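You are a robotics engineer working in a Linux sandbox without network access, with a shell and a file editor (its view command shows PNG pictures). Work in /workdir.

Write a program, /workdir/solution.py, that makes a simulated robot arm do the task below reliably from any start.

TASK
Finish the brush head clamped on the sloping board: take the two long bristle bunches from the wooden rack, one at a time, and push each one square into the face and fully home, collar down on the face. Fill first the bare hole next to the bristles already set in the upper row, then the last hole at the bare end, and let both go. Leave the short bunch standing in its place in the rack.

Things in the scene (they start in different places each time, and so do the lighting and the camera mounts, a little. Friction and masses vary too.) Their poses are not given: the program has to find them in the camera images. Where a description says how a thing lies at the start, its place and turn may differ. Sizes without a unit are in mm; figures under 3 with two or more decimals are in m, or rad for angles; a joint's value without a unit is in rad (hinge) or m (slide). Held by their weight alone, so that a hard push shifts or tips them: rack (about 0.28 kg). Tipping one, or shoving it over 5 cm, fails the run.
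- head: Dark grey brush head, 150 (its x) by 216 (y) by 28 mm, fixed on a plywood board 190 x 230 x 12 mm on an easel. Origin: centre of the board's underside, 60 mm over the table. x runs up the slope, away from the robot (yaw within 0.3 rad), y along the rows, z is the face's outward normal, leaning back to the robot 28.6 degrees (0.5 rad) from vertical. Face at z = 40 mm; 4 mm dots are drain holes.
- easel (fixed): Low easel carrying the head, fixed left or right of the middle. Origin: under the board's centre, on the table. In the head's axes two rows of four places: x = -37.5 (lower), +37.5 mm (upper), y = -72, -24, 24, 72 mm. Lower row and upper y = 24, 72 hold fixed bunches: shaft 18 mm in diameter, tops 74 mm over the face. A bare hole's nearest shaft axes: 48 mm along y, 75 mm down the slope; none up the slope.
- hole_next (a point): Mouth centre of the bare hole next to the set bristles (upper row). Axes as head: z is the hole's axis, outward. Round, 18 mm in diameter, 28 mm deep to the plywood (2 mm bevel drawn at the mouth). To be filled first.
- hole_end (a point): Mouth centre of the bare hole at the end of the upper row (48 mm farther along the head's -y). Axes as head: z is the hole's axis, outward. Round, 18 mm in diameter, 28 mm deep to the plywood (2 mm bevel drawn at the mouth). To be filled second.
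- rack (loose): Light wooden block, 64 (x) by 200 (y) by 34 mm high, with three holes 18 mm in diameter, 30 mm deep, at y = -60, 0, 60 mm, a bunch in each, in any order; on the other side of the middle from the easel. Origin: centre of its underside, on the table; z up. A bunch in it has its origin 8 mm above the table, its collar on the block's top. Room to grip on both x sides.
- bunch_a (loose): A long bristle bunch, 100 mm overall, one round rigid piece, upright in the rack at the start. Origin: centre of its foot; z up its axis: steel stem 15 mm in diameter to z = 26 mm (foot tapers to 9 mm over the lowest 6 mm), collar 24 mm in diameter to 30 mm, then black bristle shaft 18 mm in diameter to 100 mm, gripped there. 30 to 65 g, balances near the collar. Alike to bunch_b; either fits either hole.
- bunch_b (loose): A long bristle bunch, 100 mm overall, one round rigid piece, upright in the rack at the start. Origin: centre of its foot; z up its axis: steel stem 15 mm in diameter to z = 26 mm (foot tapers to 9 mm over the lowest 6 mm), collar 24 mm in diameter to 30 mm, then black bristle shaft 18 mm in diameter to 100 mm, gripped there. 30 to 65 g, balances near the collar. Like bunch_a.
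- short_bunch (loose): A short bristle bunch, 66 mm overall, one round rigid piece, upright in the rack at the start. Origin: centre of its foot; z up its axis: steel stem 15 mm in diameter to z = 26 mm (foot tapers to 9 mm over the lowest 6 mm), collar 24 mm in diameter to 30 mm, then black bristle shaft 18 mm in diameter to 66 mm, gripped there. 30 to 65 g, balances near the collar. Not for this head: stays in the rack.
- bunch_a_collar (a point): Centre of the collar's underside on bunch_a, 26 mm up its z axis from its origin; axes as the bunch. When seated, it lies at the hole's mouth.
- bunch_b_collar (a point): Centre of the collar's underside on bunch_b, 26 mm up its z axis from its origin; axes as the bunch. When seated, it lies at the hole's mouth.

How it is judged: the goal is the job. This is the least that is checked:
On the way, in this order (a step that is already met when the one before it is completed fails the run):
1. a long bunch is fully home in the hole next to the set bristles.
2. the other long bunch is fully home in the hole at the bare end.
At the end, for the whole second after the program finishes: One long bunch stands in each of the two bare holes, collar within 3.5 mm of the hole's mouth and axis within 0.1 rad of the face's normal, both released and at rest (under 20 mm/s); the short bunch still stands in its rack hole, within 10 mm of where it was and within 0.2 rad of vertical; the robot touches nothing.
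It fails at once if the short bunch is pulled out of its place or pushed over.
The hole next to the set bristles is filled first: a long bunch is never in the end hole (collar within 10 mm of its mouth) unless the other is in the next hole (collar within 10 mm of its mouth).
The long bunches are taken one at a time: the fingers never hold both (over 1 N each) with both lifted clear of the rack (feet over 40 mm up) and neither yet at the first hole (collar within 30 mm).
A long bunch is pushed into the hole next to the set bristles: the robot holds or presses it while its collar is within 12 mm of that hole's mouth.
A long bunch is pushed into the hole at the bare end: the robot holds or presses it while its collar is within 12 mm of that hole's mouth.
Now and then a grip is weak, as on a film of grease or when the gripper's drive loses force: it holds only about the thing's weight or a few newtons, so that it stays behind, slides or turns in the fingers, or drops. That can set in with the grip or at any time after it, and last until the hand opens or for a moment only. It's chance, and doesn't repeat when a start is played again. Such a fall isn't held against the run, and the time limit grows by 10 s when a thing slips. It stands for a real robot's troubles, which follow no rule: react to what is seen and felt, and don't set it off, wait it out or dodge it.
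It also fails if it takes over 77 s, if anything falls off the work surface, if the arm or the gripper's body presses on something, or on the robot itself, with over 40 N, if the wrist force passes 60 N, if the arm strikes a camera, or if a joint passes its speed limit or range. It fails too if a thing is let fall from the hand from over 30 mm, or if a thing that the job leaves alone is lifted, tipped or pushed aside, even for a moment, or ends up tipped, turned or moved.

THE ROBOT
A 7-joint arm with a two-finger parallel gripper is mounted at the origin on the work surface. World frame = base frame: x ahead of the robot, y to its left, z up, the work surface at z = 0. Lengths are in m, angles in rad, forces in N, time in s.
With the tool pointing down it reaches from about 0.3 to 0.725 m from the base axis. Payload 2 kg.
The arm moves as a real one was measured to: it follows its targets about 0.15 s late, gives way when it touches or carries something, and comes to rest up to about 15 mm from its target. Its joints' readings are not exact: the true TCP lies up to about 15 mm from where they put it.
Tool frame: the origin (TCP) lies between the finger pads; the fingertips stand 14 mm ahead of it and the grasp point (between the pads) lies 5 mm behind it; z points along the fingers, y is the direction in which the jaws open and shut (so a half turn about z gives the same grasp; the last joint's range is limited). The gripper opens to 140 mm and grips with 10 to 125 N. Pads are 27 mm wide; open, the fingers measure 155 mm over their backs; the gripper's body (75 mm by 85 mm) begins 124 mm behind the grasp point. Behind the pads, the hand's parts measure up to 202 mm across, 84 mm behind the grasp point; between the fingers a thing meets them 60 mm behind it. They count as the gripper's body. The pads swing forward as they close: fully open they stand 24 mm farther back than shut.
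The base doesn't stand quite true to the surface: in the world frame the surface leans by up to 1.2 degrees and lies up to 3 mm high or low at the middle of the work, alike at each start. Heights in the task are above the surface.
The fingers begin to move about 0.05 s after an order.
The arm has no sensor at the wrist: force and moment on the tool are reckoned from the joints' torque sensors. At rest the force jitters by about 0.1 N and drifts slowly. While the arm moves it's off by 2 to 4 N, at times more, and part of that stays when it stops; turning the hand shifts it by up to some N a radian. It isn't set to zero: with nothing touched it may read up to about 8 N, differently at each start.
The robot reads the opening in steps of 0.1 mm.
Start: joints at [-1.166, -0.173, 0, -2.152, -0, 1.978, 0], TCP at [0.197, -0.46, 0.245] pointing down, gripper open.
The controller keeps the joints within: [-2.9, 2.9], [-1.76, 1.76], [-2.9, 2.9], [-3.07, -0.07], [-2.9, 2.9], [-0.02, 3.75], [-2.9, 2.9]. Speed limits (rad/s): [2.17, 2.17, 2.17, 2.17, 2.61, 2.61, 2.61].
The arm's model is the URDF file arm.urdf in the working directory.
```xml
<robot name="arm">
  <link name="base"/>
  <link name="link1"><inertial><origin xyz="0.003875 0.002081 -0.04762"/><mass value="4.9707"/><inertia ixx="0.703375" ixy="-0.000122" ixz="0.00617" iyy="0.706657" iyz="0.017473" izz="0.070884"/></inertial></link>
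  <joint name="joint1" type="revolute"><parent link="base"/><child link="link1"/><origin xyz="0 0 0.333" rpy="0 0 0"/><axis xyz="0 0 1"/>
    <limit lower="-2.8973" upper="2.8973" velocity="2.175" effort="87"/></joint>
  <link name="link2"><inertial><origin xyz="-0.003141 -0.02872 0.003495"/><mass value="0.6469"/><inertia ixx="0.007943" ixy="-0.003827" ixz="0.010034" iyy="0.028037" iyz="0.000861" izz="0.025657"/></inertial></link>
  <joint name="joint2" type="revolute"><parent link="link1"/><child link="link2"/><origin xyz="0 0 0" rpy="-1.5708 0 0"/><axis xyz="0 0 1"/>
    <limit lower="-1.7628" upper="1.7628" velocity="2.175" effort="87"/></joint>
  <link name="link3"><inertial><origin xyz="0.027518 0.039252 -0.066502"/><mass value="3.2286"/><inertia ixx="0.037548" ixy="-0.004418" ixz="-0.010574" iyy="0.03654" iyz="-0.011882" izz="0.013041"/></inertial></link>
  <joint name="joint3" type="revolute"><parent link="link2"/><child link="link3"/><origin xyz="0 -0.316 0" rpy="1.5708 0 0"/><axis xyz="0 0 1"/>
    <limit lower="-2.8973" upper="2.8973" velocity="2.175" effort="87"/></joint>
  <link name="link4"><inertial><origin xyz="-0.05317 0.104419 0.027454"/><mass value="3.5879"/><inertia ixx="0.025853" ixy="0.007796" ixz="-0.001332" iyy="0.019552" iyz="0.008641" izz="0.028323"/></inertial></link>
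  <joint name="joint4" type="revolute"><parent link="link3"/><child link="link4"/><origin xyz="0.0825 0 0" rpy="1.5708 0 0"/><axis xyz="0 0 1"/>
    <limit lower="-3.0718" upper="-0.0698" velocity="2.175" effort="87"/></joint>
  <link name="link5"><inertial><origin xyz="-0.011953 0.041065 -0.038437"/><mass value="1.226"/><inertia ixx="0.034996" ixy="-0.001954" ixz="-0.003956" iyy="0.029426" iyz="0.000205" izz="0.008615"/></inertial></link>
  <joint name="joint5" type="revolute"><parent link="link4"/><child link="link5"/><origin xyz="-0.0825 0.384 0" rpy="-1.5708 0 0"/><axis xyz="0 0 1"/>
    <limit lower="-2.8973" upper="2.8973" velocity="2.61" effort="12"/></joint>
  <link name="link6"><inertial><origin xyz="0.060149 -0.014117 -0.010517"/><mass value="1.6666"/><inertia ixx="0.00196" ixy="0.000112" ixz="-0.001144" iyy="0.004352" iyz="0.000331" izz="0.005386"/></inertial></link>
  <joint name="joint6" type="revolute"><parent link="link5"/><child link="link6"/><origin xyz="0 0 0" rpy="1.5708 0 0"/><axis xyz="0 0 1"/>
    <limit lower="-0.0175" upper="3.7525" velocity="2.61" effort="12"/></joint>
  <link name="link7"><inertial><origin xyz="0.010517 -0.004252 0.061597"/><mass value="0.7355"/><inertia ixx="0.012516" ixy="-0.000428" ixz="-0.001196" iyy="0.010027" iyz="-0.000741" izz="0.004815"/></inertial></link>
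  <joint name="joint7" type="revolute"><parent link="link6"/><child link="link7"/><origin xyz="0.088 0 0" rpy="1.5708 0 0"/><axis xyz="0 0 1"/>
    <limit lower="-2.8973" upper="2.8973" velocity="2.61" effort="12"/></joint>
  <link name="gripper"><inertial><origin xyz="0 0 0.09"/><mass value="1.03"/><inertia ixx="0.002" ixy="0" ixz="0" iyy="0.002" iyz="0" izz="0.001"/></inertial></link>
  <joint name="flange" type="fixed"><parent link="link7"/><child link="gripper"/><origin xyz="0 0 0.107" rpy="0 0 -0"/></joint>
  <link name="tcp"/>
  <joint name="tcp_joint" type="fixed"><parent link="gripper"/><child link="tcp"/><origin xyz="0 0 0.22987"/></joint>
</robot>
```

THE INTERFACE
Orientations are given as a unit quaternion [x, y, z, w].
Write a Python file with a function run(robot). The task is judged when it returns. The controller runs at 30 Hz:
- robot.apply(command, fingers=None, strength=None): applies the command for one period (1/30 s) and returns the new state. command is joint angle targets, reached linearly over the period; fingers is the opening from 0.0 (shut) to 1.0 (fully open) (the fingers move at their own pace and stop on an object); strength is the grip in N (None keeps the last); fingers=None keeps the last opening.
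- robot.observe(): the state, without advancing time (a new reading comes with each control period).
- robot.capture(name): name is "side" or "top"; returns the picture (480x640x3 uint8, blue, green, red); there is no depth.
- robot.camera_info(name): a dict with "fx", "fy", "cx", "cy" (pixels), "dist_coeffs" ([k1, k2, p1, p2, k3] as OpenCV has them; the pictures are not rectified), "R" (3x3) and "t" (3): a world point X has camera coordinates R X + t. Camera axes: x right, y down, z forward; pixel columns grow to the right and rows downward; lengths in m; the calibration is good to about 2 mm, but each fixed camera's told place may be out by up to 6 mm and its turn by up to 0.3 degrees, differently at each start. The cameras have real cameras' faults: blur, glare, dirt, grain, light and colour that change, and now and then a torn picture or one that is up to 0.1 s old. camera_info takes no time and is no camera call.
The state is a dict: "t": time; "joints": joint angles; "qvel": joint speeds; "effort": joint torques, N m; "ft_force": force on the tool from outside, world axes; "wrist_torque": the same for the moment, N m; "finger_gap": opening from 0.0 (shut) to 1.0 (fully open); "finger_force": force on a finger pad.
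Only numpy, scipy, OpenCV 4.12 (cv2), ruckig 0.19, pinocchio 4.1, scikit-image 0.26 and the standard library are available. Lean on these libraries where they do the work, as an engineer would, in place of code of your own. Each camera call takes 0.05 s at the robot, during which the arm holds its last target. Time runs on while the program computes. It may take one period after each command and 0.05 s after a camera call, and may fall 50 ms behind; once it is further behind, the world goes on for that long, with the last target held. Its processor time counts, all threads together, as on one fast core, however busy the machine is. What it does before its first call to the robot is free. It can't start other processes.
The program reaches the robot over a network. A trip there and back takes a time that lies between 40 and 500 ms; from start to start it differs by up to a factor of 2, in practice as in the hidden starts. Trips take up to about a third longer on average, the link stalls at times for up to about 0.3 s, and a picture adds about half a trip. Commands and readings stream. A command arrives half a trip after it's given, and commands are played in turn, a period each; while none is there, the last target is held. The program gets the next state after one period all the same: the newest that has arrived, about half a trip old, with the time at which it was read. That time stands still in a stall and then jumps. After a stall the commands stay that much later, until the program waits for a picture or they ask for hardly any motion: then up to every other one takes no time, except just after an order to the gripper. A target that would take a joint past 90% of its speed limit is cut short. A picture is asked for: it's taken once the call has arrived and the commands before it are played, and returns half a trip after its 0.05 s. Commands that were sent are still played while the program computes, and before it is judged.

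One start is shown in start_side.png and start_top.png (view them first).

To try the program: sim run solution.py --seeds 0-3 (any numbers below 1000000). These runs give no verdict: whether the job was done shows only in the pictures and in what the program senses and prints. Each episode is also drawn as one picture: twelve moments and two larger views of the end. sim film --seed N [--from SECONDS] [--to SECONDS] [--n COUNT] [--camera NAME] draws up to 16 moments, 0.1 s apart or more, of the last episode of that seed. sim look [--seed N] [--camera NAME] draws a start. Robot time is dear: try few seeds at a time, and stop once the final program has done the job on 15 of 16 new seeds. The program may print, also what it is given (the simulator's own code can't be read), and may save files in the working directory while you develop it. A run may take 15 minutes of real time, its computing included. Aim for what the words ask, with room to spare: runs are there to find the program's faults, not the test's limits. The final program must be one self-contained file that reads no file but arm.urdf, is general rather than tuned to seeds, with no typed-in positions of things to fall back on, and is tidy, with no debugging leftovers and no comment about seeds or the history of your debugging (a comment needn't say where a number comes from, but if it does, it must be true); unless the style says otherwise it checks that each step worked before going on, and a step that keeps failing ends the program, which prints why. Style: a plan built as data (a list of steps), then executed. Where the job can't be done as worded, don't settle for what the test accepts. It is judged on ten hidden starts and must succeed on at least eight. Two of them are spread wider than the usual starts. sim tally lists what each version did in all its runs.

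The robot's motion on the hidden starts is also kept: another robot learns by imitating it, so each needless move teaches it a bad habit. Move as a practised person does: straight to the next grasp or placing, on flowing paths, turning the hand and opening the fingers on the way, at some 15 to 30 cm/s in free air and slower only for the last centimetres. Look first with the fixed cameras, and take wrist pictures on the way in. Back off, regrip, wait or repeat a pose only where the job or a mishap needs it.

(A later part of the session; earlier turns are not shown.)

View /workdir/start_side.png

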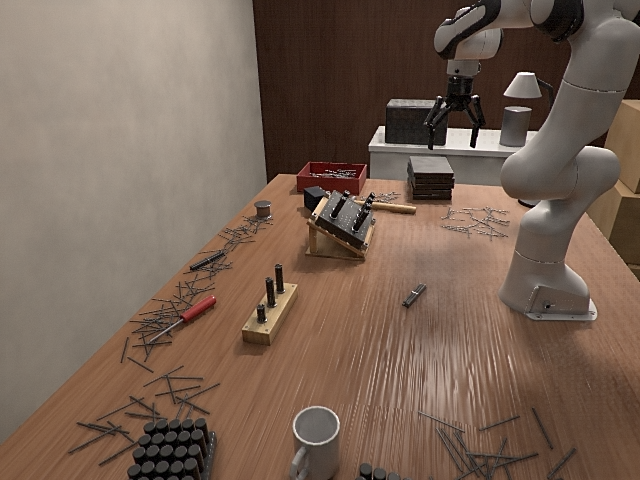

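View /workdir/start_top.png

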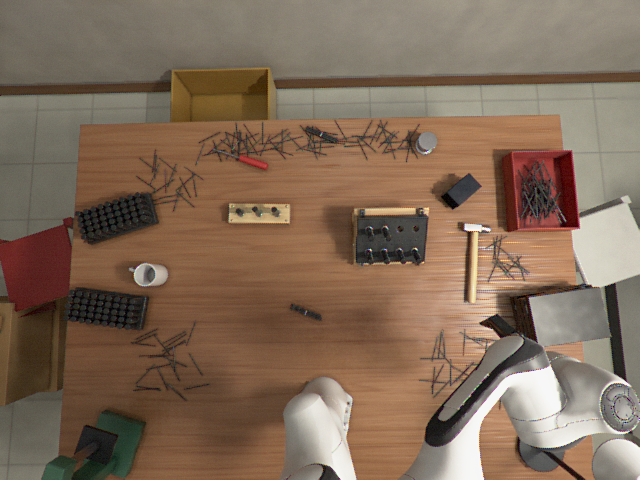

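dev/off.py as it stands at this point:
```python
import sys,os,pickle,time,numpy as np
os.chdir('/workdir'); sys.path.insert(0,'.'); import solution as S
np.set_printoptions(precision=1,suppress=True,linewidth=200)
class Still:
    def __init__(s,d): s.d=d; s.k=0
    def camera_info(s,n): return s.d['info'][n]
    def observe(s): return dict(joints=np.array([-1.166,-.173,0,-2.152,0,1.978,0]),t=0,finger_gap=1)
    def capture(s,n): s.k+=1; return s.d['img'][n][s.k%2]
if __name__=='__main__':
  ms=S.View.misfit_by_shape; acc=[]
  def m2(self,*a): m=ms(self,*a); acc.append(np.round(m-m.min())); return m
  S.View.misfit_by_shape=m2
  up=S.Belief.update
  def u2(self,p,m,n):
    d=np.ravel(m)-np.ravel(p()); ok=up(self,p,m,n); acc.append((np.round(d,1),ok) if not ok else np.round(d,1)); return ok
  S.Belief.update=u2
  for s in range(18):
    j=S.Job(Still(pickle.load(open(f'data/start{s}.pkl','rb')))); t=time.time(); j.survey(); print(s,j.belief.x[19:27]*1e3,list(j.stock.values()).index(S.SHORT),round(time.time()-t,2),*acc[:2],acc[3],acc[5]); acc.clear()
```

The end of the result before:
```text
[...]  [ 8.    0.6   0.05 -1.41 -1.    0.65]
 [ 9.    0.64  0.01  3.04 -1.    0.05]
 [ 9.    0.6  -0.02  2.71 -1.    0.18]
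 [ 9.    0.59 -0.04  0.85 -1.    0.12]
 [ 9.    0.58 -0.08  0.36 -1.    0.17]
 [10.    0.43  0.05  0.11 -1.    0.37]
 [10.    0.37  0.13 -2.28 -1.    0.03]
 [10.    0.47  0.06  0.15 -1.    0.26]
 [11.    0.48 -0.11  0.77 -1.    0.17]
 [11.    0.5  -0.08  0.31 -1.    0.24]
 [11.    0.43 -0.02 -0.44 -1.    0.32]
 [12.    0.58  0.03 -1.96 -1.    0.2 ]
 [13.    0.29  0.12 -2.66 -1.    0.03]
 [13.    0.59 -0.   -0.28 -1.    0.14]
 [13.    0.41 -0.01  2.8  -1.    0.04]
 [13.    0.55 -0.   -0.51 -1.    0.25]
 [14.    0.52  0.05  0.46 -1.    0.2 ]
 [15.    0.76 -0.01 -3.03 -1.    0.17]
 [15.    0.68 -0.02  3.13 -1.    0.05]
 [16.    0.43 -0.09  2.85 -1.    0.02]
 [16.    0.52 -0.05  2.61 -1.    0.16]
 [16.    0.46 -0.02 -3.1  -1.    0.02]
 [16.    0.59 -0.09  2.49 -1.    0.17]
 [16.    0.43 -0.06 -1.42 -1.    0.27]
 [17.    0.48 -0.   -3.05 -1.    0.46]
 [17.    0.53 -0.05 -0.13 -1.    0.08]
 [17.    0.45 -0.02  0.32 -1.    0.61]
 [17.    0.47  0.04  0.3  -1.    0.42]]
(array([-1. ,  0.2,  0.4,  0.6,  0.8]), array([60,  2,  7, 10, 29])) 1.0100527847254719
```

```bash
cd /workdir/dev; cat > pl2.py <<'E'
from off import *
import pinocchio as pin
np.set_printoptions(precision=2)
def why(poses):
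    x, y, _ = poses[0].translation
    q, solved = np.array([np.arctan2(y, x), 0.2, 0, -2.0, 0, 2.2, 0]), []
    spin = S.link_pose(q).rotation.T @ poses[0].rotation
    q[6] = np.arctan2(spin[1, 0] - spin[0, 1], spin[0, 0] + spin[1, 1])
    for k,pose in enumerate(poses):
        q = S.solve_joints(pose, q, 8 if solved else 16)
        if not solved: q[6] = (q[6] + np.pi) % (2 * np.pi) - np.pi
        room = min((q - S.MODEL.lowerPositionLimit).min(), (S.MODEL.upperPositionLimit - q).min())
        ease = np.linalg.svd(np.delete(S.jacobian(q), 2, axis=1), compute_uv=False)[-1]
        ok=S.link_pose(q).isApprox(pose, 1e-3)
        if room < 0.12 or ease < 0.045 or not ok: print('  fail',k,q,'room %.2f ease %.3f'%(room,ease),ok,pose.translation); return None
        solved.append(q)
    print('  ok',solved[0]); return solved
S.joints_through=why
for s,x,y,yaw in((5,.44,.06,-2.8),(11,.5,-.08,.31)):
    j=S.Job(Still(pickle.load(open(f'data/start{s}.pkl','rb')))); j.survey(); j.stock={k:v for k,v in j.stock.items() if v==S.SHORT}
    T=S.frame(S.turn(yaw*S.Z)@S.turn((np.pi/2+.043)*S.Y),(x,y,.01)); print(s)
    cl=j.clearance
    def c2(*a): r=cl(*a); print('    clear %.0f'%(r*1e3),end=''); return r
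    j.clearance=c2
    try: j.plan_pickup(T,1)
    except S.Mishap as e: print(e)
E
python3 pl2.py | cut -c1-200 | head -60
```

```text
5
  fail 0 [-0.14 -1.55 -0.   -3.17  0.5   2.34  2.44] room -0.10 ease 0.085 True [0.37 0.04 0.31]
  fail 0 [-0.14 -1.55 -0.   -3.17  0.5   2.34 -0.7 ] room -0.10 ease 0.085 True [0.37 0.04 0.31]
  fail 0 [-0.07 -1.28 -0.   -2.98  0.32  2.28  2.59] room 0.09 ease 0.113 True [0.37 0.04 0.31]
  fail 0 [-0.07 -1.28 -0.   -2.98  0.32  2.28 -0.55] room 0.09 ease 0.113 True [0.37 0.04 0.31]
  fail 1 [ 0.02 -0.98 -0.   -3.03  0.22  2.45  2.68] room 0.05 ease 0.135 True [0.38 0.04 0.2 ]
  fail 1 [ 0.02 -0.98 -0.   -3.03  0.22  2.45 -0.46] room 0.05 ease 0.135 True [0.38 0.04 0.2 ]
  fail 0 [ 0.05 -0.81 -0.   -2.58  0.08  2.    2.83] room 0.07 ease 0.193 True [0.38 0.04 0.31]
  fail 2 [ 0.08 -0.54 -0.   -2.98  0.14  2.67 -0.38] room 0.10 ease 0.147 True [0.38 0.04 0.1 ]
the fallen bunch lies where the hand cannot take it
11
  fail 2 [ 0.04  1.28 -0.   -0.4  -0.25  0.87 -0.34] room 0.33 ease 0.009 False [ 0.57 -0.06  0.1 ]
  fail 0 [ 0.04  0.27  0.   -1.56 -0.24  1.02  2.83] room 0.06 ease 0.146 True [ 0.38 -0.06  0.31]
  ok [ 0.01  0.23  0.   -1.53 -0.19  1.15 -0.32]
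    clear 130    clear 72    clear 51    clear 59    clear 59  fail 0 [-1.33 -0.98 -0.   -3.24  1.85  2.03 -2.3 ] room -0.17 ease 0.078 True [ 0.33 -0.28  0.31]
  fail 2 [-1.55 -0.26 -0.   -2.89  1.49  1.66 -2.82] room 0.08 ease 0.159 True [ 0.33 -0.29  0.25]
  fail 1 [-1.52 -0.13 -0.   -2.57  1.2   1.54 -2.84] room 0.06 ease 0.209 True [ 0.33 -0.29  0.28]
  fail 0 [-1.42 -0.01 -0.   -2.23  0.98  1.41 -2.87] room 0.03 ease 0.213 True [ 0.34 -0.3   0.31]
  fail 0 [-1.29  0.12 -0.   -1.94  0.77  1.31 -2.95] room -0.06 ease 0.190 True [ 0.34 -0.3   0.31]
  fail 0 [-1.13  0.21 -0.   -1.69  0.56  1.23 -3.06] room -0.16 ease 0.162 True [ 0.34 -0.3   0.31]
  fail 0 [-0.96  0.23 -0.   -1.56  0.33  1.2   3.1 ] room -0.20 ease 0.145 True [ 0.34 -0.29  0.31]
  fail 0 [-0.77  0.22 -0.   -1.51  0.1   1.22  2.96] room -0.06 ease 0.138 True [ 0.35 -0.29  0.31]
  fail 0 [-0.58  0.13  0.   -1.62 -0.14  1.31  2.84] room 0.06 ease 0.151 True [ 0.35 -0.29  0.31]
  fail 2 [-0.4   0.    0.   -1.95 -0.37  1.57  2.79] room 0.11 ease 0.184 True [ 0.35 -0.28  0.26]
  fail 3 [-0.25  0.02  0.   -2.17 -0.64  1.82  2.84] room 0.06 ease 0.204 True [ 0.39 -0.29  0.2 ]
  fail 3 [-0.14 -0.12  0.   -2.44 -0.95  1.94  2.89] room 0.01 ease 0.216 True [ 0.38 -0.29  0.19]
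  fail 2 [-0.03 -0.52  0.   -2.79 -1.21  1.94  2.78] room 0.12 ease 0.176 True [ 0.35 -0.27  0.26]
  fail 0 [-0.08 -0.95  0.   -3.06 -1.47  2.11  2.51] room 0.01 ease 0.110 True [ 0.34 -0.27  0.31]
  fail 0 [-0.63 -1.27  0.   -3.24 -2.15  2.8   2.59] room -0.17 ease 0.051 True [ 0.34 -0.27  0.31]
  fail 0 [-0.23 -1.08 -0.   -3.58  0.77  3.76 -0.35] room -0.50 ease 0.005 False [ 0.33 -0.28  0.31]
  fail 0 [ 0.01  0.23  0.   -1.53 -0.19  1.15  2.82] room 0.07 ease 0.141 True [ 0.43 -0.06  0.31]
  ok [-0.02  0.21  0.   -1.51 -0.14  1.3  -0.34]
    clear 142    clear 75    clear 51    clear 57    clear 57  fail 0 [-1.47 -0.62 -0.   -3.23  1.96  1.66 -2.65] room -0.16 ease 0.082 True [ 0.33 -0.28  0.31]
  fail 0 [-1.61 -0.2  -0.   -2.84  1.5   1.45 -2.84] room 0.06 ease 0.166 True [ 0.33 -0.29  0.31]
  fail 0 [-1.55  0.02 -0.   -2.47  1.23  1.35 -2.9 ] room 0.00 ease 0.215 True [ 0.33 -0.29  0.31]
  fail 0 [-1.43  0.18 -0.   -2.11  1.    1.25 -2.93] room -0.03 ease 0.208 True [ 0.34 -0.29  0.31]
  fail 0 [-1.29  0.32 -0.   -1.77  0.8   1.14 -2.97] room -0.07 ease 0.175 True [ 0.34 -0.3   0.31]
  fail 0 [-1.13  0.3  -0.   -1.66  0.57  1.08 -3.08] room -0.18 ease 0.160 True [ 0.33 -0.26  0.31]
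  fail 0 [-0.94  0.27 -0.   -1.57  0.32  1.05  3.09] room -0.19 ease 0.149 True [ 0.31 -0.25  0.31]
  fail 0 [-0.75  0.25 -0.   -1.52  0.07  1.07  2.96] room -0.07 ease 0.141 True [ 0.31 -0.25  0.31]
  fail 0 [-0.55  0.24  0.   -1.53 -0.18  1.13  2.85] room 0.05 ease 0.141 True [ 0.33 -0.27  0.31]
  fail 1 [-0.35  0.19  0.   -1.7  -0.42  1.31  2.8 ] room 0.10 ease 0.161 True [ 0.35 -0.28  0.28]
  fail 1 [-0.18  0.02  0.   -2.01 -0.67  1.47  2.8 ] room 0.09 ease 0.194 True [ 0.35 -0.28  0.28]
  fail 0 [-0.02 -0.19  0.   -2.31 -0.92  1.56  2.79] room 0.11 ease 0.214 True [ 0.35 -0.28  0.31]
  fail 0 [ 0.09 -0.4   0.   -2.66 -1.2   1.66  2.82] room 0.08 ease 0.200 True [ 0.35 -0.27  0.31]
  fail 0 [ 0.11 -0.67  0.   -3.01 -1.55  1.79  2.8 ] room 0.06 ease 0.133 True [ 0.34 -0.27  0.31]
  fail 0 [-0.26 -1.11  0.   -3.33 -2.15  2.23  2.76] room -0.26 ease 0.057 True [ 0.34 -0.28  0.31]
  fail 0 [-0.79  0.5  -0.   -3.15 -0.18  5.29  0.1 ] room -1.54 ease 0.089 True [ 0.34 -0.28  0.31]
  fail 0 [-0.02  0.21  0.   -1.51 -0.14  1.3   2.81] room 0.09 ease 0.138 True [ 0.48 -0.06  0.31]
  ok [-0.06  0.19  0.   -1.51 -0.09  1.48 -0.36]
    clear 150    clear 76    clear 51    clear 51    clear 47  fail 0 [-1.53 -0.13 -0.   -3.13  1.93  1.31 -3.  ] room -0.11 ease 0.099 True [ 0.34 -0.28  0.31]
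  fail 0 [-1.61  0.08 -0.   -2.75  1.5   1.26 -3.02] room -0.13 ease 0.179 True [ 0.34 -0.29  0.31]
  fail 0 [-1.53  0.24 -0.   -2.37  1.24  1.2  -3.  ] room -0.10 ease 0.218 True [ 0.34 -0.29  0.31]
  fail 0 [-1.42  0.38 -0.   -1.99  1.03  1.1  -2.97] room -0.08 ease 0.200 True [ 0.34 -0.29  0.31]
  fail 0 [-1.28  0.44 -0.   -1.72  0.81  1.   -3.  ] room -0.11 ease 0.171 True [ 0.33 -0.27  0.31]
  fail 0 [-1.11  0.37 -0.   -1.66  0.57  0.96 -3.1 ] room -0.21 ease 0.162 True [ 0.31 -0.23  0.31]
  fail 0 [-0.92  0.32 -0.   -1.59  0.31  0.93  3.07] room -0.18 ease 0.152 True [ 0.28 -0.21  0.31]
  fail 0 [-0.72  0.3  -0.   -1.55  0.04  0.94  2.96] room -0.06 ease 0.145 True [ 0.27 -0.22  0.31]
  fail 0 [-0.52  0.28  0.   -1.56 -0.22  1.    2.86] room 0.03 ease 0.146 True [ 0.29 -0.25  0.31]
  fail 0 [-0.32  0.27  0.   -1.62 -0.48  1.11  2.8 ] room 0.10 ease 0.155 True [ 0.32 -0.27  0.31]
```

```bash
cd /workdir && sed -n 1,620p solution.py
```

```bash
cd /workdir && sed -n 620,1300p solution.py
```

```bash
cd /workdir && cat rec.py inj.py dev/pl.py dev/pl2.py; sim tally
```

```text
"""Set the two long bristle bunches from the rack into the brush head.

The holes forgive about 4 mm, while the cameras' mounts and the arm's joint readings are each out by
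more than that. So the head, the rack, the gripper (side camera) and the cap on top of the wrist (top
camera) are all fitted in the pictures, and one Kalman filter ties them together. The last word on
whether a bunch is home is had by touch. PLAN, at the end of the file, lists the steps.

Units are m, rad, N and s. A bunch's frame has its origin at the foot and z up the shaft.
"""
from collections import Counter, deque, namedtuple
from functools import partial
from itertools import product

import cv2
import numpy as np
import pinocchio as pin
import ruckig
from scipy.ndimage import map_coordinates
from scipy.optimize import approx_fprime
from scipy.signal import convolve
from scipy.special import softmax

cv2.setNumThreads(1)

DT = 1 / 30
X, Y, Z = np.eye(3)
DOWN = np.diag([1.0, -1.0, -1.0])
CAMERAS = ("top", "side")

# The things' sizes, each in its own frame.
STEM, COLLAR, LONG, SHORT = 0.026, 0.004, 0.100, 0.066
STEM_RADIUS, COLLAR_RADIUS, SHAFT_RADIUS = 0.0075, 0.012, 0.009
SLOPE, FACE, HEAD_HEIGHT = 0.5, 0.040, 0.060
HOLES = [(0.0375, -0.024), (0.0375, -0.072)]  # in the order of filling
SET_BUNCHES = [(-0.0375, y) for y in (-0.072, -0.024, 0.024, 0.072)] + [(0.0375, 0.024), (0.0375, 0.072)]
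RACK_TOP = 0.034
SLOTS = [(0.0, -0.06), (0.0, 0.0), (0.0, 0.06)]

# The cell, calibrated with the cameras. The joint errors are only the filter's first guess.
JOINT_ERROR = np.array([0.5, 4.7, 7.0, -4.3, 15.0, 6.7, 0.0]) * 1e-3
TABLE_HEIGHT, TABLE_SLOPE = -0.008, np.array([0.011, -0.008])  # height under the base; rise along x and y
CAP_RADIUS = np.array([33.68, -0.46, 0.41, 0.36, -0.03, 0.44, 0.05]) * 1e-3  # Fourier series round the rim
CAP_HEIGHT = np.array([72.2, -7.78, -0.19, -0.59, -0.26, -0.56, -0.01]) * 1e-3

# The arm's drives, fitted to its recorded motion.
JOINT_SPRING = np.diag([40.0, 30, 50, 25, 35, 25, 10])
JOINT_DAMPER = np.diag([6.1, 5.9, 4.8, 6.0, 3.5, 2.25, 1.2])
FLANGE_SPRING = np.diag([630.0] * 3 + [13.5] * 3)
FLANGE_DAMPER = np.diag([30.0] * 3 + [1.9] * 3)
JOINT_FRICTION = np.array([1.0, 1.15, 0.78, 0.56, 0.9, 0.85, 0.355])
ROTOR_INERTIA, UNBALANCED_WEIGHT = 0.08, 1.6

# How the job is done.
PIVOT = 0.072  # height on a bunch of the middle of the pads' contact
GRIP_HEIGHT = 0.056  # of the TCP: so deep that fingers which slip come to bear on the collar
FULL_GAP, OPEN_GAP, NARROW_GAP, EMPTY_GAP = 0.140, 0.042, 0.034, 0.010
GRIP_FORCE, PUSH_FORCE, TOUCH_FORCE = 50.0, 9.0, 6.0
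CRUISE = 0.27  # TCP height at which a hanging bunch clears the set ones
OVER_TABLE = 0.10  # TCP height above a bunch that lies on the table
HOVER = STEM + 0.095  # how far a bunch is from home when it is looked at
FAST, GENTLE, SLOW = 0.28, 0.10, 0.05


class Mishap(Exception):
    """A step did not work. `resume` is the action to go back to, or None if nothing can be done."""

    def __init__(self, why, resume=None):
        super().__init__(why)
        self.resume = resume


# ---------------------------------------------------------------- geometry

def turn(vector):
    return pin.exp3(np.asarray(vector, float))


def frame(rotation=np.eye(3), position=(0, 0, 0)):
    return pin.SE3(np.array(rotation, float), np.array(position, float))


def shifted(pose, offset):
    return frame(pose.rotation, pose.translation + offset)


def raised(pose, height):
    """The pose moved straight up to at least this height."""
    return shifted(pose, max(height - pose.translation[2], 0) * Z)


def overhead(pose):
    """The tool pose lifted above everything, and drawn in so far that the arm can reach it there."""
    wrist = pose.act(-0.34 * Z) * (1, 1, 0)
    distance = np.linalg.norm(wrist)
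    return raised(shifted(pose, wrist * min(0.62 / distance - 1, 0)), CRUISE + 0.04)


def moved(pose, points):
    return np.asarray(points) @ pose.rotation.T + pose.translation


def lattice(*axes):
    return np.stack(np.meshgrid(*axes, indexing="ij"), -1).reshape(-1, len(axes))


def table_height(x, y):
    return TABLE_HEIGHT + TABLE_SLOPE[0] * x + TABLE_SLOPE[1] * y


def on_table(x, y, yaw):
    lean = turn([TABLE_SLOPE[1], -TABLE_SLOPE[0], 0])
    return frame(lean @ turn(yaw * Z), (x, y, table_height(x, y)))


MOUNT = {"head": frame(turn(-SLOPE * Y), HEAD_HEIGHT * Z), "rack": frame()}
UPRIGHT_HOLD = frame(DOWN, (GRIP_HEIGHT - PIVOT) * Z)

MODEL = pin.buildModelFromUrdf("arm.urdf")
DATA = MODEL.createData()


def link_pose(q, link="tcp"):
    pin.framesForwardKinematics(MODEL, DATA, q)
    return DATA.oMf[MODEL.getFrameId(link)].copy()


def jacobian(q, link="tcp"):
    return pin.computeFrameJacobian(MODEL, DATA, q, MODEL.getFrameId(link), pin.LOCAL_WORLD_ALIGNED)


def solve_joints(pose, q, rounds=3):
    """Newton steps from q towards the pose. Joint 3 stays as it is, which keeps the elbow up."""
    for _ in range(rounds):
        now = link_pose(q)
        error = np.r_[pose.translation - now.translation, pin.log3(pose.rotation @ now.rotation.T), 0]
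        J = np.vstack([jacobian(q), np.eye(7)[2]])
        step = np.linalg.solve(J.T @ J + 1e-5 * np.eye(7), J.T @ error)
        q = q + step / max(1, abs(step).max() / 0.4)
    return q


def joints_through(poses):
    """Joints for each of a run of poses, or None if one is out of reach or near a limit or a singularity."""
    x, y, _ = poses[0].translation
    q, solved = np.array([np.arctan2(y, x), 0.2, 0, -2.0, 0, 2.2, 0]), []
    spin = link_pose(q).rotation.T @ poses[0].rotation
    q[6] = np.arctan2(spin[1, 0] - spin[0, 1], spin[0, 0] + spin[1, 1])
    for pose in poses:
        q = solve_joints(pose, q, 8 if solved else 16)
        if not solved:
            q[6] = (q[6] + np.pi) % (2 * np.pi) - np.pi
        room = min((q - MODEL.lowerPositionLimit).min(), (MODEL.upperPositionLimit - q).min())
        ease = np.linalg.svd(np.delete(jacobian(q), 2, axis=1), compute_uv=False)[-1]
        if room < 0.12 or ease < 0.045 or not link_pose(q).isApprox(pose, 1e-3):
            return None
        solved.append(q)
    return solved


# ---------------------------------------------------------------- shapes

Part = namedtuple("Part", "paint points normal", defaults=[None])  # convex; a flat face has a normal


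def ring(centre, radius, z, count=12):
    """A polygon with the area of the circle."""
    angle = np.linspace(0, 2 * np.pi, count, endpoint=False)
    radius = radius * np.sqrt(angle[1] / np.sin(angle[1]))
    return np.c_[centre[0] + radius * np.cos(angle), centre[1] + radius * np.sin(angle), np.full(count, z)]


def rod(paint, centre, radius, low, high):
    return Part(paint, np.r_[ring(centre, radius, low), ring(centre, radius, high)])


def block(paint, length, width, low, high):
    corners = lattice((-length / 2, length / 2), (-width / 2, width / 2), (low, high))
    return [Part(f"{paint} {k}", corners[corners @ normal == (corners @ normal).max()], normal)
            for k, normal in enumerate((X, -X, Y, -Y, Z))]


def standing_bunches(eye, surface, lengths):
    """Bunches standing in a surface, given as {place: length}, farthest from the eye first."""
    parts = []
    for place in sorted(lengths, key=lambda place: -np.hypot(*(eye[:2] - place))):
        top = surface + lengths[place] - STEM
        parts += [rod("collar", place, COLLAR_RADIUS, surface, surface + COLLAR),
                  rod("shaft", place, SHAFT_RADIUS, surface + COLLAR, top),
                  rod("crown", place, SHAFT_RADIUS, top, top)]
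    return parts


def head_shape(eye, filled=0):
    return (block("board", 0.19, 0.23, 0, 0.012) + block("head", 0.15, 0.216, 0.012, FACE)
            + [rod("hole", hole, 0.010, FACE, FACE) for hole in HOLES]
            + standing_bunches(eye, FACE, dict.fromkeys(SET_BUNCHES + HOLES[:filled], LONG)))


def rack_shape(eye, stock=None):
    stock = dict.fromkeys(SLOTS, LONG) if stock is None else stock
    return (block("rack", 0.064, 0.2, 0, RACK_TOP) + [rod("hole", slot, 0.009, RACK_TOP, RACK_TOP) for slot in SLOTS]
            + standing_bunches(eye, RACK_TOP, stock))


def hand_shape(gap):
    """The gripper's body and the links of its two fingers, in the tool frame."""
    def plate(corners, half_width):
        return np.array([[x, y, z] for y, z in corners for x in (-half_width, half_width)])

    def bar(start, end, radius, half_width):
        return plate(np.r_[ring(start, radius, 0, 8), ring(end, radius, 0, 8)][:, :2], half_width)

    swing = np.arcsin((gap / 2 - 0.005) / 0.1)
    link = 0.1 * np.array([np.sin(swing), np.cos(swing)])
    inner, outer = np.array([0.0127, -0.156]), np.array([0.0306, -0.1625])
    knuckle = outer + 0.0317 * np.array([np.sin(swing + 0.93), np.cos(swing + 0.93)])
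    bend = 0.78 * knuckle + 0.22 * (outer + link) - 0.03 * np.array([link[1], -link[0]])
    pad, tip = gap / 2, inner[1] + link[1] + 0.0705
    finger = [plate(lattice((pad, pad + 0.0075), (tip, tip - 0.065)), 0.0135),
              plate(lattice((pad + 0.007, pad + 0.013), (tip - 0.034, tip - 0.07)), 0.008),
              bar(inner, inner + link, 0.006, 0.0135), bar(inner, inner + 0.4 * link, 0.006, 0.0185),
              bar(knuckle, bend, 0.006, 0.0135), bar(bend, outer + link, 0.006, 0.0135),
              bar(outer + link, inner + link, 0.005, 0.008), bar(outer, knuckle, 0.006, 0.005)]
    palm = plate([(k * y, z) for k in (-1, 1) for y, z in ((0.035, -0.18), (0.0425, -0.162), (0.016, -0.129))], 0.012)
    pieces = finger + [piece * (1, -1, 1) for piece in finger] + [palm]
    return [Part("hand", piece) for piece in pieces] + [rod("hand", (0, 0), 0.0372, -0.225, -0.181)]


def arm_shape(q, gap):
    """The gripper, and the links drawn generously, in the world frame."""
    tool = link_pose(q)
    ball = lattice(*[(-1, -0.4, 0.4, 1)] * 3)
    ball = 0.09 * ball / np.linalg.norm(ball, axis=1)[:, None]
    spine = [link_pose(q, link).translation for link in ("base", "link2", "link3", "link4", "link5", "link7")]
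    return ([Part("hand", moved(tool, part.points)) for part in hand_shape(gap)]
            + [Part("wrist", moved(tool, rod("wrist", (0, 0), 0.08, -0.42, -0.24).points))]
            + [Part("link", np.r_[a + ball, b + ball]) for a, b in zip(spine, spine[1:])])


def cap_rim():
    """The rim of the dark cap on top of the wrist, in link 6."""
    angle = np.linspace(0, 2 * np.pi, 48, endpoint=False)
    waves = np.array([np.ones_like(angle)] + [wave(k * angle) for k in (1, 2, 3) for wave in (np.cos, np.sin)])
    radius = CAP_RADIUS @ waves
    return np.c_[0.088 + radius * np.cos(angle), CAP_HEIGHT @ waves, radius * np.sin(angle)]


# ---------------------------------------------------------------- cameras and pictures

class Camera:
    """A camera as told, corrected by `error`: a shift and a small turn."""

    def __init__(self, info, error):
        self.K = np.array([[info["fx"], 0, info["cx"]], [0, info["fy"], info["cy"]], [0, 0, 1]])
        self.distortion = np.array(info["dist_coeffs"], float)
        told = np.array(info["R"], float)
        self.centre = error[:3] - told.T @ np.array(info["t"], float)
        self.R = turn(error[3:]) @ told
        self.model = (pin.log3(self.R), -self.R @ self.centre, self.K, self.distortion)

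    def project(self, points):
        points = np.array(points, float)
        return cv2.projectPoints(points.reshape(-1, 3), *self.model)[0].reshape(points.shape[:-1] + (2,))

    def flow(self, point):
        """Pixels per metre of the point's motion, 2 x 3."""
        return cv2.projectPoints(np.array([point], float), *self.model)[1][:, 3:6] @ self.R

    def at_height(self, pixel, z):
        ray = self.R.T @ np.append(cv2.undistortPoints(np.array([[pixel]], float), self.K, self.distortion), 1)
        return self.centre + ray * (z - self.centre[2]) / ray[2]

    def outline(self, shape, pose=frame()):
        """[(paint, pixels)] of a list of parts, or of a function that gives them for a viewpoint."""
        eye = pose.actInv(self.centre)
        parts = shape(eye) if callable(shape) else shape
        parts = [part for part in parts if part.normal is None or part.normal @ (eye - part.points[0]) > 0]
        pixels = self.project(moved(pose, np.concatenate([part.points for part in parts])))
        ends = np.cumsum([len(part.points) for part in parts])[:-1]
        return list(zip([part.paint for part in parts], np.split(pixels, ends)))


class Window:
    """A rectangle of the picture around an outline, in which outlines are drawn finer than a pixel."""
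    FINE = 4

    def __init__(self, outline, margin):
        pixels = np.concatenate([polygon for _, polygon in outline])
        self.corner = np.floor(pixels.min(0)).astype(int) - margin
        self.size = np.ceil(pixels.max(0)).astype(int) + margin + 1 - self.corner

    def crop(self, image):
        return cv2.warpAffine(image, np.c_[np.eye(2), -self.corner], self.size,
                              flags=cv2.INTER_NEAREST, borderMode=cv2.BORDER_REPLICATE)

    def raster(self, outline, value_of, shift=0, ground=0):
        canvas = np.full(self.size[::-1] * self.FINE, ground, np.uint8)
        for paint, polygon in outline:
            corners = np.rint(((polygon + shift - self.corner + 0.5) * self.FINE - 0.5) * 16).astype(np.int32)
            cv2.fillConvexPoly(canvas, cv2.convexHull(corners), value_of(paint), shift=4)
        return canvas

    def soften(self, canvas):
        return blurred(cv2.resize(canvas, self.size, interpolation=cv2.INTER_AREA), 0.7)

    def cover(self, outline, shift=0):
        return self.soften(self.raster(outline, lambda _: 255, shift)) / 255


def blurred(image, sigma):
    return cv2.GaussianBlur(image.astype(np.float32), (0, 0), sigma)


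def detail(image):
    """The image without its slow shading: shadows, glare and flicker."""
    return image - blurred(image, 4)


def grown(mask, pixels):
    return cv2.dilate(mask.astype(np.uint8), np.ones((2 * pixels + 1,) * 2, np.uint8)) > 0


def sample(image, pixels):
    return map_coordinates(image, (pixels[..., 1], pixels[..., 0]), order=1, mode="nearest")


def brightness_and_warmth(picture):
    """Warmth tells wood, lit or in shadow, from the grey and black things."""
    blue, green, red = cv2.split(blurred(picture, 0.9))
    brightness = blurred(picture @ np.float32([0.25, 0.5, 0.25]), 0.5)
    return np.dstack([brightness, 200 * (red - blue) / (red + green + blue + 30)])


def relit(empty, seen, unchanged):
    """The empty scene's brightness in the light of a later picture, judged where nothing has changed."""
    return empty * (blurred(seen * unchanged, 6) + 0.01) / (blurred(empty * unchanged, 6) + 0.01)


def darkening(seen, behind, black):
    """From -0.5 where the background shows to 0.5 where something black covers it; 0 if they look alike."""
    contrast = behind - black
    return (np.clip((behind - seen) / np.maximum(contrast, 20), 0, 1) - 0.5) * np.clip(contrast / 60, 0, 1)


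def robust_weights(residual):
    spread = 1.5 * np.median(abs(residual), axis=0) + 1
    return 1 / (1 + (residual / (3 * spread)) ** 2), spread


# ---------------------------------------------------------------- finding the head and the rack

def scan(camera, channel, shape, mount, tones, yaws, side):
    """Slide drawings of a thing over the left (1) or right (-1) of the work. Gives the best (score, place)."""
    found = []
    for yaw in yaws:
        pose = on_table(0.55, 0.2 * side, yaw) * mount
        outline, height = camera.outline(shape, pose), pose.translation[2]
        window = Window(outline, 5)
        drawing = window.soften(window.raster(outline, lambda paint: tones.get(paint.split()[0], 0), 0, tones["table"]))
        mask = grown(window.cover(outline) > 0.1, 4).astype(np.float32)
        origin = camera.project(pose.translation) - window.corner
        area = camera.project(lattice((0.28, 0.82), (-0.02 * side, 0.45 * side), [height])) - origin
        low, high = np.maximum(area.min(0), 0).astype(int), area.max(0).astype(int) + window.size
        scores = cv2.matchTemplate(channel[low[1]:high[1], low[0]:high[0]], drawing, cv2.TM_CCOEFF_NORMED, mask=mask)
        _, score, _, at = cv2.minMaxLoc(np.nan_to_num(scores, posinf=0))
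        found.append((score, (*camera.at_height(low + at + origin, height)[:2], yaw)))
    return max(found)


class View:
    """One camera's picture of a thing, explained as a drawing whose paints may take any colour."""
    REACH = 10  # pixels by which the drawing may be out

    def __init__(self, camera, image, shape, pose, hidden=()):
        self.camera, self.shape, self.hidden, self.shift = camera, shape, hidden, np.zeros(2)
        self.window = Window(camera.outline(shape, pose), self.REACH + 5)
        self.pixels = detail(self.window.crop(image))

    def layers(self, pose, shape=None):
        """The paints, each one's share of each pixel (the ground's first), and the pixels worth using."""
        window, outline = self.window, self.camera.outline(shape or self.shape, pose)
        paints = sorted({paint for paint, _ in outline})
        labels = window.raster(outline, lambda paint: paints.index(paint) + 1, self.shift)
        layers = np.dstack([window.soften(cv2.compare(labels, k, cv2.CMP_EQ)) for k in range(len(paints) + 1)]) / 255
        used = grown(layers[..., 0] < 0.5, 2) & ~grown(window.cover(self.hidden, self.shift) > 0.1, 2)
        return paints, detail(layers), used

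    def misfit_by_shift(self, pose):
        """The log of the share of the picture left unexplained, for each whole-pixel shift within reach."""
        _, layers, used = self.layers(pose)
        inside = (slice(self.REACH, -self.REACH),) * 2
        layers, used = layers[inside], used[inside]
        basis, strength, _ = np.linalg.svd(layers[used], full_matrices=False)

        def correlate(image, values):
            template = np.zeros(used.shape, np.float32)
            template[used] = values
            return cv2.matchTemplate(image, template, cv2.TM_CCORR)

        misfit = np.zeros((2 * self.REACH + 1,) * 2, np.float32)
        for channel in cv2.split(self.pixels):
            explained = sum(correlate(channel, column) ** 2 for column in basis.T[strength > 1])
            misfit += np.log(1 - explained / (correlate(channel ** 2, 1) + used.sum() + 1))
        return misfit

    def misfit_by_shape(self, pose, shapes):
        """Minus the log likelihood of each of several shapes, judged near where they differ."""
        window, drawings = self.window, [self.layers(pose, shape) for shape in shapes]
        shafts = [window.cover([part for part in self.camera.outline(shape, pose) if part[0] == "shaft"], self.shift)
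                  for shape in shapes]
        used = np.any([used for _, _, used in drawings], axis=0)
        telling = grown(np.ptp(shafts, axis=0) > 0.3, 2)[used]
        if not telling.any():
            return np.zeros(len(shapes))
        seen = self.pixels[used][:, 0]
        mixes = [layers[used] for _, layers, _ in drawings]
        residuals = np.array([seen - mix @ np.linalg.lstsq(mix, seen, rcond=1e-3)[0] for mix in mixes])
        return telling.sum() / 2 * np.log(np.mean(residuals[:, telling] ** 2, axis=1) + 1)

    def normal_equations(self, pose):
        """Gauss-Newton terms for the drawing's shift across and down and the thing's yaw."""
        paints, layers, used = self.layers(pose)
        mix, seen = layers[used], self.pixels[used]
        weight = np.ones(len(seen))
        for _ in range(3):
            solver = np.linalg.solve((mix.T * weight) @ mix + 0.01 * np.eye(mix.shape[1]), mix.T * weight)
            colours = solver @ seen
            residual = seen - mix @ colours
            weights, spread = robust_weights(residual)
            weight = weights.prod(1)
        palette = np.zeros((256, 1, 2), np.uint8)
        palette[:len(colours), 0] = np.clip(colours + 128, 0, 255)

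        def turned(angle):
            outline = self.camera.outline(self.shape, frame(turn(angle * Z) @ pose.rotation, pose.translation))
            outline = [part for part in outline if part[0] in paints]
            labels = self.window.raster(outline, lambda paint: paints.index(paint) + 1, self.shift)
            return detail(self.window.soften(cv2.LUT(cv2.merge([labels, labels]), palette)))[used]

        down, across = np.gradient(layers @ colours, axis=(0, 1))
        J = np.dstack([-across[used], -down[used], (turned(0.015) - turned(-0.015)) / 0.03]).reshape(len(seen), -1)
        J = (J - mix @ (solver @ J)).reshape(-1, 3)
        weight = (weight[:, None] / spread ** 2 / (6, 12)).ravel()  # neighbouring pixels are not independent
        return (J.T * weight) @ J, (J.T * weight) @ residual.ravel()


def refine(views, place, mount, rounds):
    """Fit a thing's place (x, y, yaw), and each view's shift, to the pictures."""
    place = np.array(place, float)
    for _ in range(rounds):
        pose = on_table(*place) * mount
        H = np.diag([100, 100, 1] + [0.3, 0.3] * len(views))
        g = -H @ np.r_[0, 0, 0, np.ravel([view.shift for view in views])]
        for k, view in enumerate(views):
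            chain = np.zeros((3, len(g)))
            chain[:2, :2] = view.camera.flow(pose.translation)[:, :2]
            chain[[2, 0, 1], [2, 3 + 2 * k, 4 + 2 * k]] = 1
            view_H, view_g = view.normal_equations(pose)
            H, g = H + chain.T @ view_H @ chain, g + chain.T @ view_g
        step = np.linalg.solve(H, g)
        place += step[:3]
        for view, shift in zip(views, step[3:].reshape(-1, 2)):
            view.shift = view.shift + shift
    return place


# ---------------------------------------------------------------- finding the arm and a loose bunch

def match_silhouette(outline, pivot, image, empty, reach=12):
    """Where a black outline stands against the empty scene: a 2 x 3 map from drawn to seen pixels."""
    window = Window(outline, reach + 4)
    seen, empty, drawn = window.crop(image), window.crop(empty), window.cover(outline)
    evidence = darkening(seen, empty * np.median(seen / (empty + 1)), np.percentile(seen[drawn > 0.9], 30))
    scores = cv2.matchTemplate(evidence.astype(np.float32), drawn[reach:-reach, reach:-reach], cv2.TM_CCORR)
    move = np.r_[np.array(cv2.minMaxLoc(scores)[3]) - reach, 0.0]  # across, down, turn about the pivot
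    rows, columns = np.indices(seen.shape)
    centre = pivot - window.corner

    def mapping(origin):
        return cv2.getRotationMatrix2D(origin, -np.degrees(move[2]), 1) + np.c_[np.zeros((2, 2)), move[:2]]

    for _ in range(6):
        cover = cv2.warpAffine(drawn, mapping(centre), window.size)
        if not (cover > 0.9).any():
            return None
        behind = relit(empty, seen, ~grown(cover > 0.05, 1))
        contrast = behind - np.median(seen[cover > 0.9])
        down, across = np.gradient(cover)
        steepness = np.hypot(down, across)
        residual = (seen - behind + cover * contrast)[steepness > 0.03]
        spin = down * (columns - centre[0] - move[0]) - across * (rows - centre[1] - move[1])
        J = (np.dstack([across, down, spin, steepness]) * contrast[..., None])[steepness > 0.03]
        weight = robust_weights(residual)[0]
        move += np.linalg.solve((J.T * weight) @ J + np.eye(4), (J.T * weight) @ residual)[:3]
    return mapping(pivot)


def match_cap(rim, image, reach=12):
    """The shift in pixels from the drawn rim of the wrist cap to the seen one, or None."""
    outward = (np.roll(rim, -1, 0) - np.roll(rim, 1, 0))[:, ::-1] * (1, -1)
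    outward *= np.sign(np.sum(outward * (rim - rim.mean(0)))) / np.linalg.norm(outward, axis=1)[:, None]

    def rise(pixels):
        return sample(image, pixels + 0.8 * outward) - sample(image, pixels - 0.8 * outward)

    shifts = lattice(*[np.arange(-reach, reach + 1.0)] * 2)
    shift = shifts[np.clip(rise(rim + shifts[:, None]), 0, 60).sum(1).argmax()]
    offsets = np.linspace(-2.5, 2.5, 21)[:, None]
    for _ in range(2):
        profile = rise(rim + shift + offsets[..., None] * outward)
        peak = np.maximum(profile - 0.6 * profile.max(0), 0) + 1e-6
        distance = (peak * offsets).sum(0) / peak.sum(0)
        crisp = (profile.max(0) > max(0.5 * np.median(profile.max(0)), 10)) & (abs(distance) < 1.2)
        if crisp.sum() < len(rim) / 2:
            return None
        shift = shift + np.linalg.lstsq(outward[crisp], distance[crisp], rcond=None)[0]
    return shift


class Change:
    """What has appeared in one camera's view of a region since the empty scene, as evidence for a bunch."""
    SAMPLES = lattice(np.arange(0.002, LONG, 0.004), (-0.67, 0, 0.67))  # height on the bunch; share of its radius

    def __init__(self, camera, image, empty, region, hidden, lying):
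        self.camera, self.window = camera, Window([("region", camera.project(region))], 4)
        seen, warmth = cv2.split(self.window.crop(image))
        empty, empty_warmth = cv2.split(self.window.crop(empty))
        clear = self.window.cover(hidden) < 0.05
        behind = relit(empty, seen, clear & (abs(np.log((seen + 10) / (empty + 10))) < 0.4))
        cooling = empty_warmth - warmth - np.median(empty_warmth - warmth)
        if lying:  # it is as dark as its shadow there, but the shadow keeps the wood's warmth
            grey = np.clip(cooling / 18, -0.2, 1) - 0.4
            dark = np.clip(0.85 - seen / (behind + 1), -0.3, 0.3) * 0.8
            self.black, self.steel = (grey + dark) * clear, (grey - dark) * clear
        else:
            unlike = np.hypot((seen - behind) / (0.4 * behind + 15), cooling / 20)
            self.black = darkening(seen, behind, 0.3 * np.median(behind)) * clear
            self.steel = (np.minimum(unlike, 1) - 0.45) * 0.6 * clear

    def score(self, feet, axes):
        """The evidence, in pixels, under each of many bunches."""
        height, share = self.SAMPLES.T
        radius = np.select([height < 0.004, height < STEM, height < STEM + COLLAR],
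                           [0.0055, STEM_RADIUS, COLLAR_RADIUS], SHAFT_RADIUS)
        foot = self.camera.project(feet) - self.window.corner
        along = self.camera.project(feet + LONG * axes) - self.window.corner - foot
        length = np.linalg.norm(along, axis=1) + 1e-9
        scale = self.camera.K[0, 0] / ((feet - self.camera.centre) @ self.camera.R[2])
        across = along[:, ::-1] * (1, -1) * (scale / length)[:, None]
        pixels = foot[:, None] + along[:, None] * (height / LONG)[:, None] + across[:, None] * (share * radius)[:, None]
        shaft = height > STEM + COLLAR
        total = sample(self.black, pixels[:, shaft]) @ radius[shaft] + sample(self.steel, pixels[:, ~shaft]) @ radius[~shaft]
        return total * 2 * scale * length / len(height)


def find_lying(changes):
    """(evidence, pose) of the likeliest bunch lying on the table; the pose's x axis points down."""
    dip = (COLLAR_RADIUS - SHAFT_RADIUS) / (LONG - STEM - COLLAR)  # it rests on its collar and its crown

    def feet_and_axes(x, y, yaw):
        axes = np.c_[np.cos(yaw) * np.cos(dip), np.sin(yaw) * np.cos(dip), 0 * yaw - np.sin(dip)]
        return np.c_[x, y, table_height(x, y) + COLLAR_RADIUS] - (STEM + COLLAR) * axes, axes

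    def score(guesses):
        return sum(change.score(*feet_and_axes(*guesses.T)) for change in changes)

    top, found = changes[0], []
    blobs = blurred(top.black, 2)
    for _ in range(3):
        at = cv2.minMaxLoc(blobs)[3]
        cv2.circle(blobs, at, 15, -1, -1)
        x, y, _ = top.camera.at_height(at + top.window.corner, COLLAR_RADIUS)
        back, yaw = lattice(np.arange(-0.02, 0.07, 0.006), np.arange(0, 2 * np.pi, 0.1)).T
        guesses = np.c_[x - back * np.cos(yaw), y - back * np.sin(yaw), yaw]
        for size in (2, 0.5):
            steps = lattice(*[np.arange(-3, 4)] * 3) * size * (0.0015, 0.0015, 0.03)
            guesses = guesses[score(guesses).argmax()] + steps
        scores = score(guesses)
        found.append((scores.max(), tuple(softmax(scores) @ guesses)))
    evidence, (x, y, yaw) = max(found)
    return evidence, frame(turn(yaw * Z) @ turn((np.pi / 2 + dip) * Y), feet_and_axes(x, y, yaw)[0][0])


# ---------------------------------------------------------------- what is known

class Belief:
    """A Kalman filter over everything that is known only roughly."""
    JOINTS = slice(0, 7)  # true angles less their readings
    CAMERA = {"top": slice(7, 13), "side": slice(13, 19)}  # shift and turn of the mounts
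    THING = {"head": slice(19, 23), "rack": slice(23, 27)}  # x, y, yaw, height over the table
    GRIP = slice(27, 30)  # the held bunch's offset across and along itself, and its tilt, between the pads

    def __init__(self, robot):
        self.info = {name: robot.camera_info(name) for name in CAMERAS}
        self.x = np.r_[JOINT_ERROR, np.zeros(23)]
        self.P = np.diag(np.r_[[0.003] * 7, ([0.0035] * 3 + [0.003] * 3) * 2, np.zeros(11)] ** 2)
        self.hold = UPRIGHT_HOLD  # the bunch's pivot in the tool frame, as planned

    def reset(self, part, value, covariance):
        self.x[part] = value
        self.P[part, :] = self.P[:, part] = 0
        self.P[part, part] = covariance

    def doubt(self, part, spread):
        self.P[part, part] += np.diag(np.square(spread))

    def sensitivity(self, predict):
        """How a quantity that `predict` works out from this belief changes with it."""
        mean = self.x

        def value(x):
            self.x = x
            return np.ravel(predict())

        H = np.atleast_2d(approx_fprime(mean, value, 1e-6))
        self.x = mean
        return H

    def covariance(self, predict):
        H = self.sensitivity(predict)
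```

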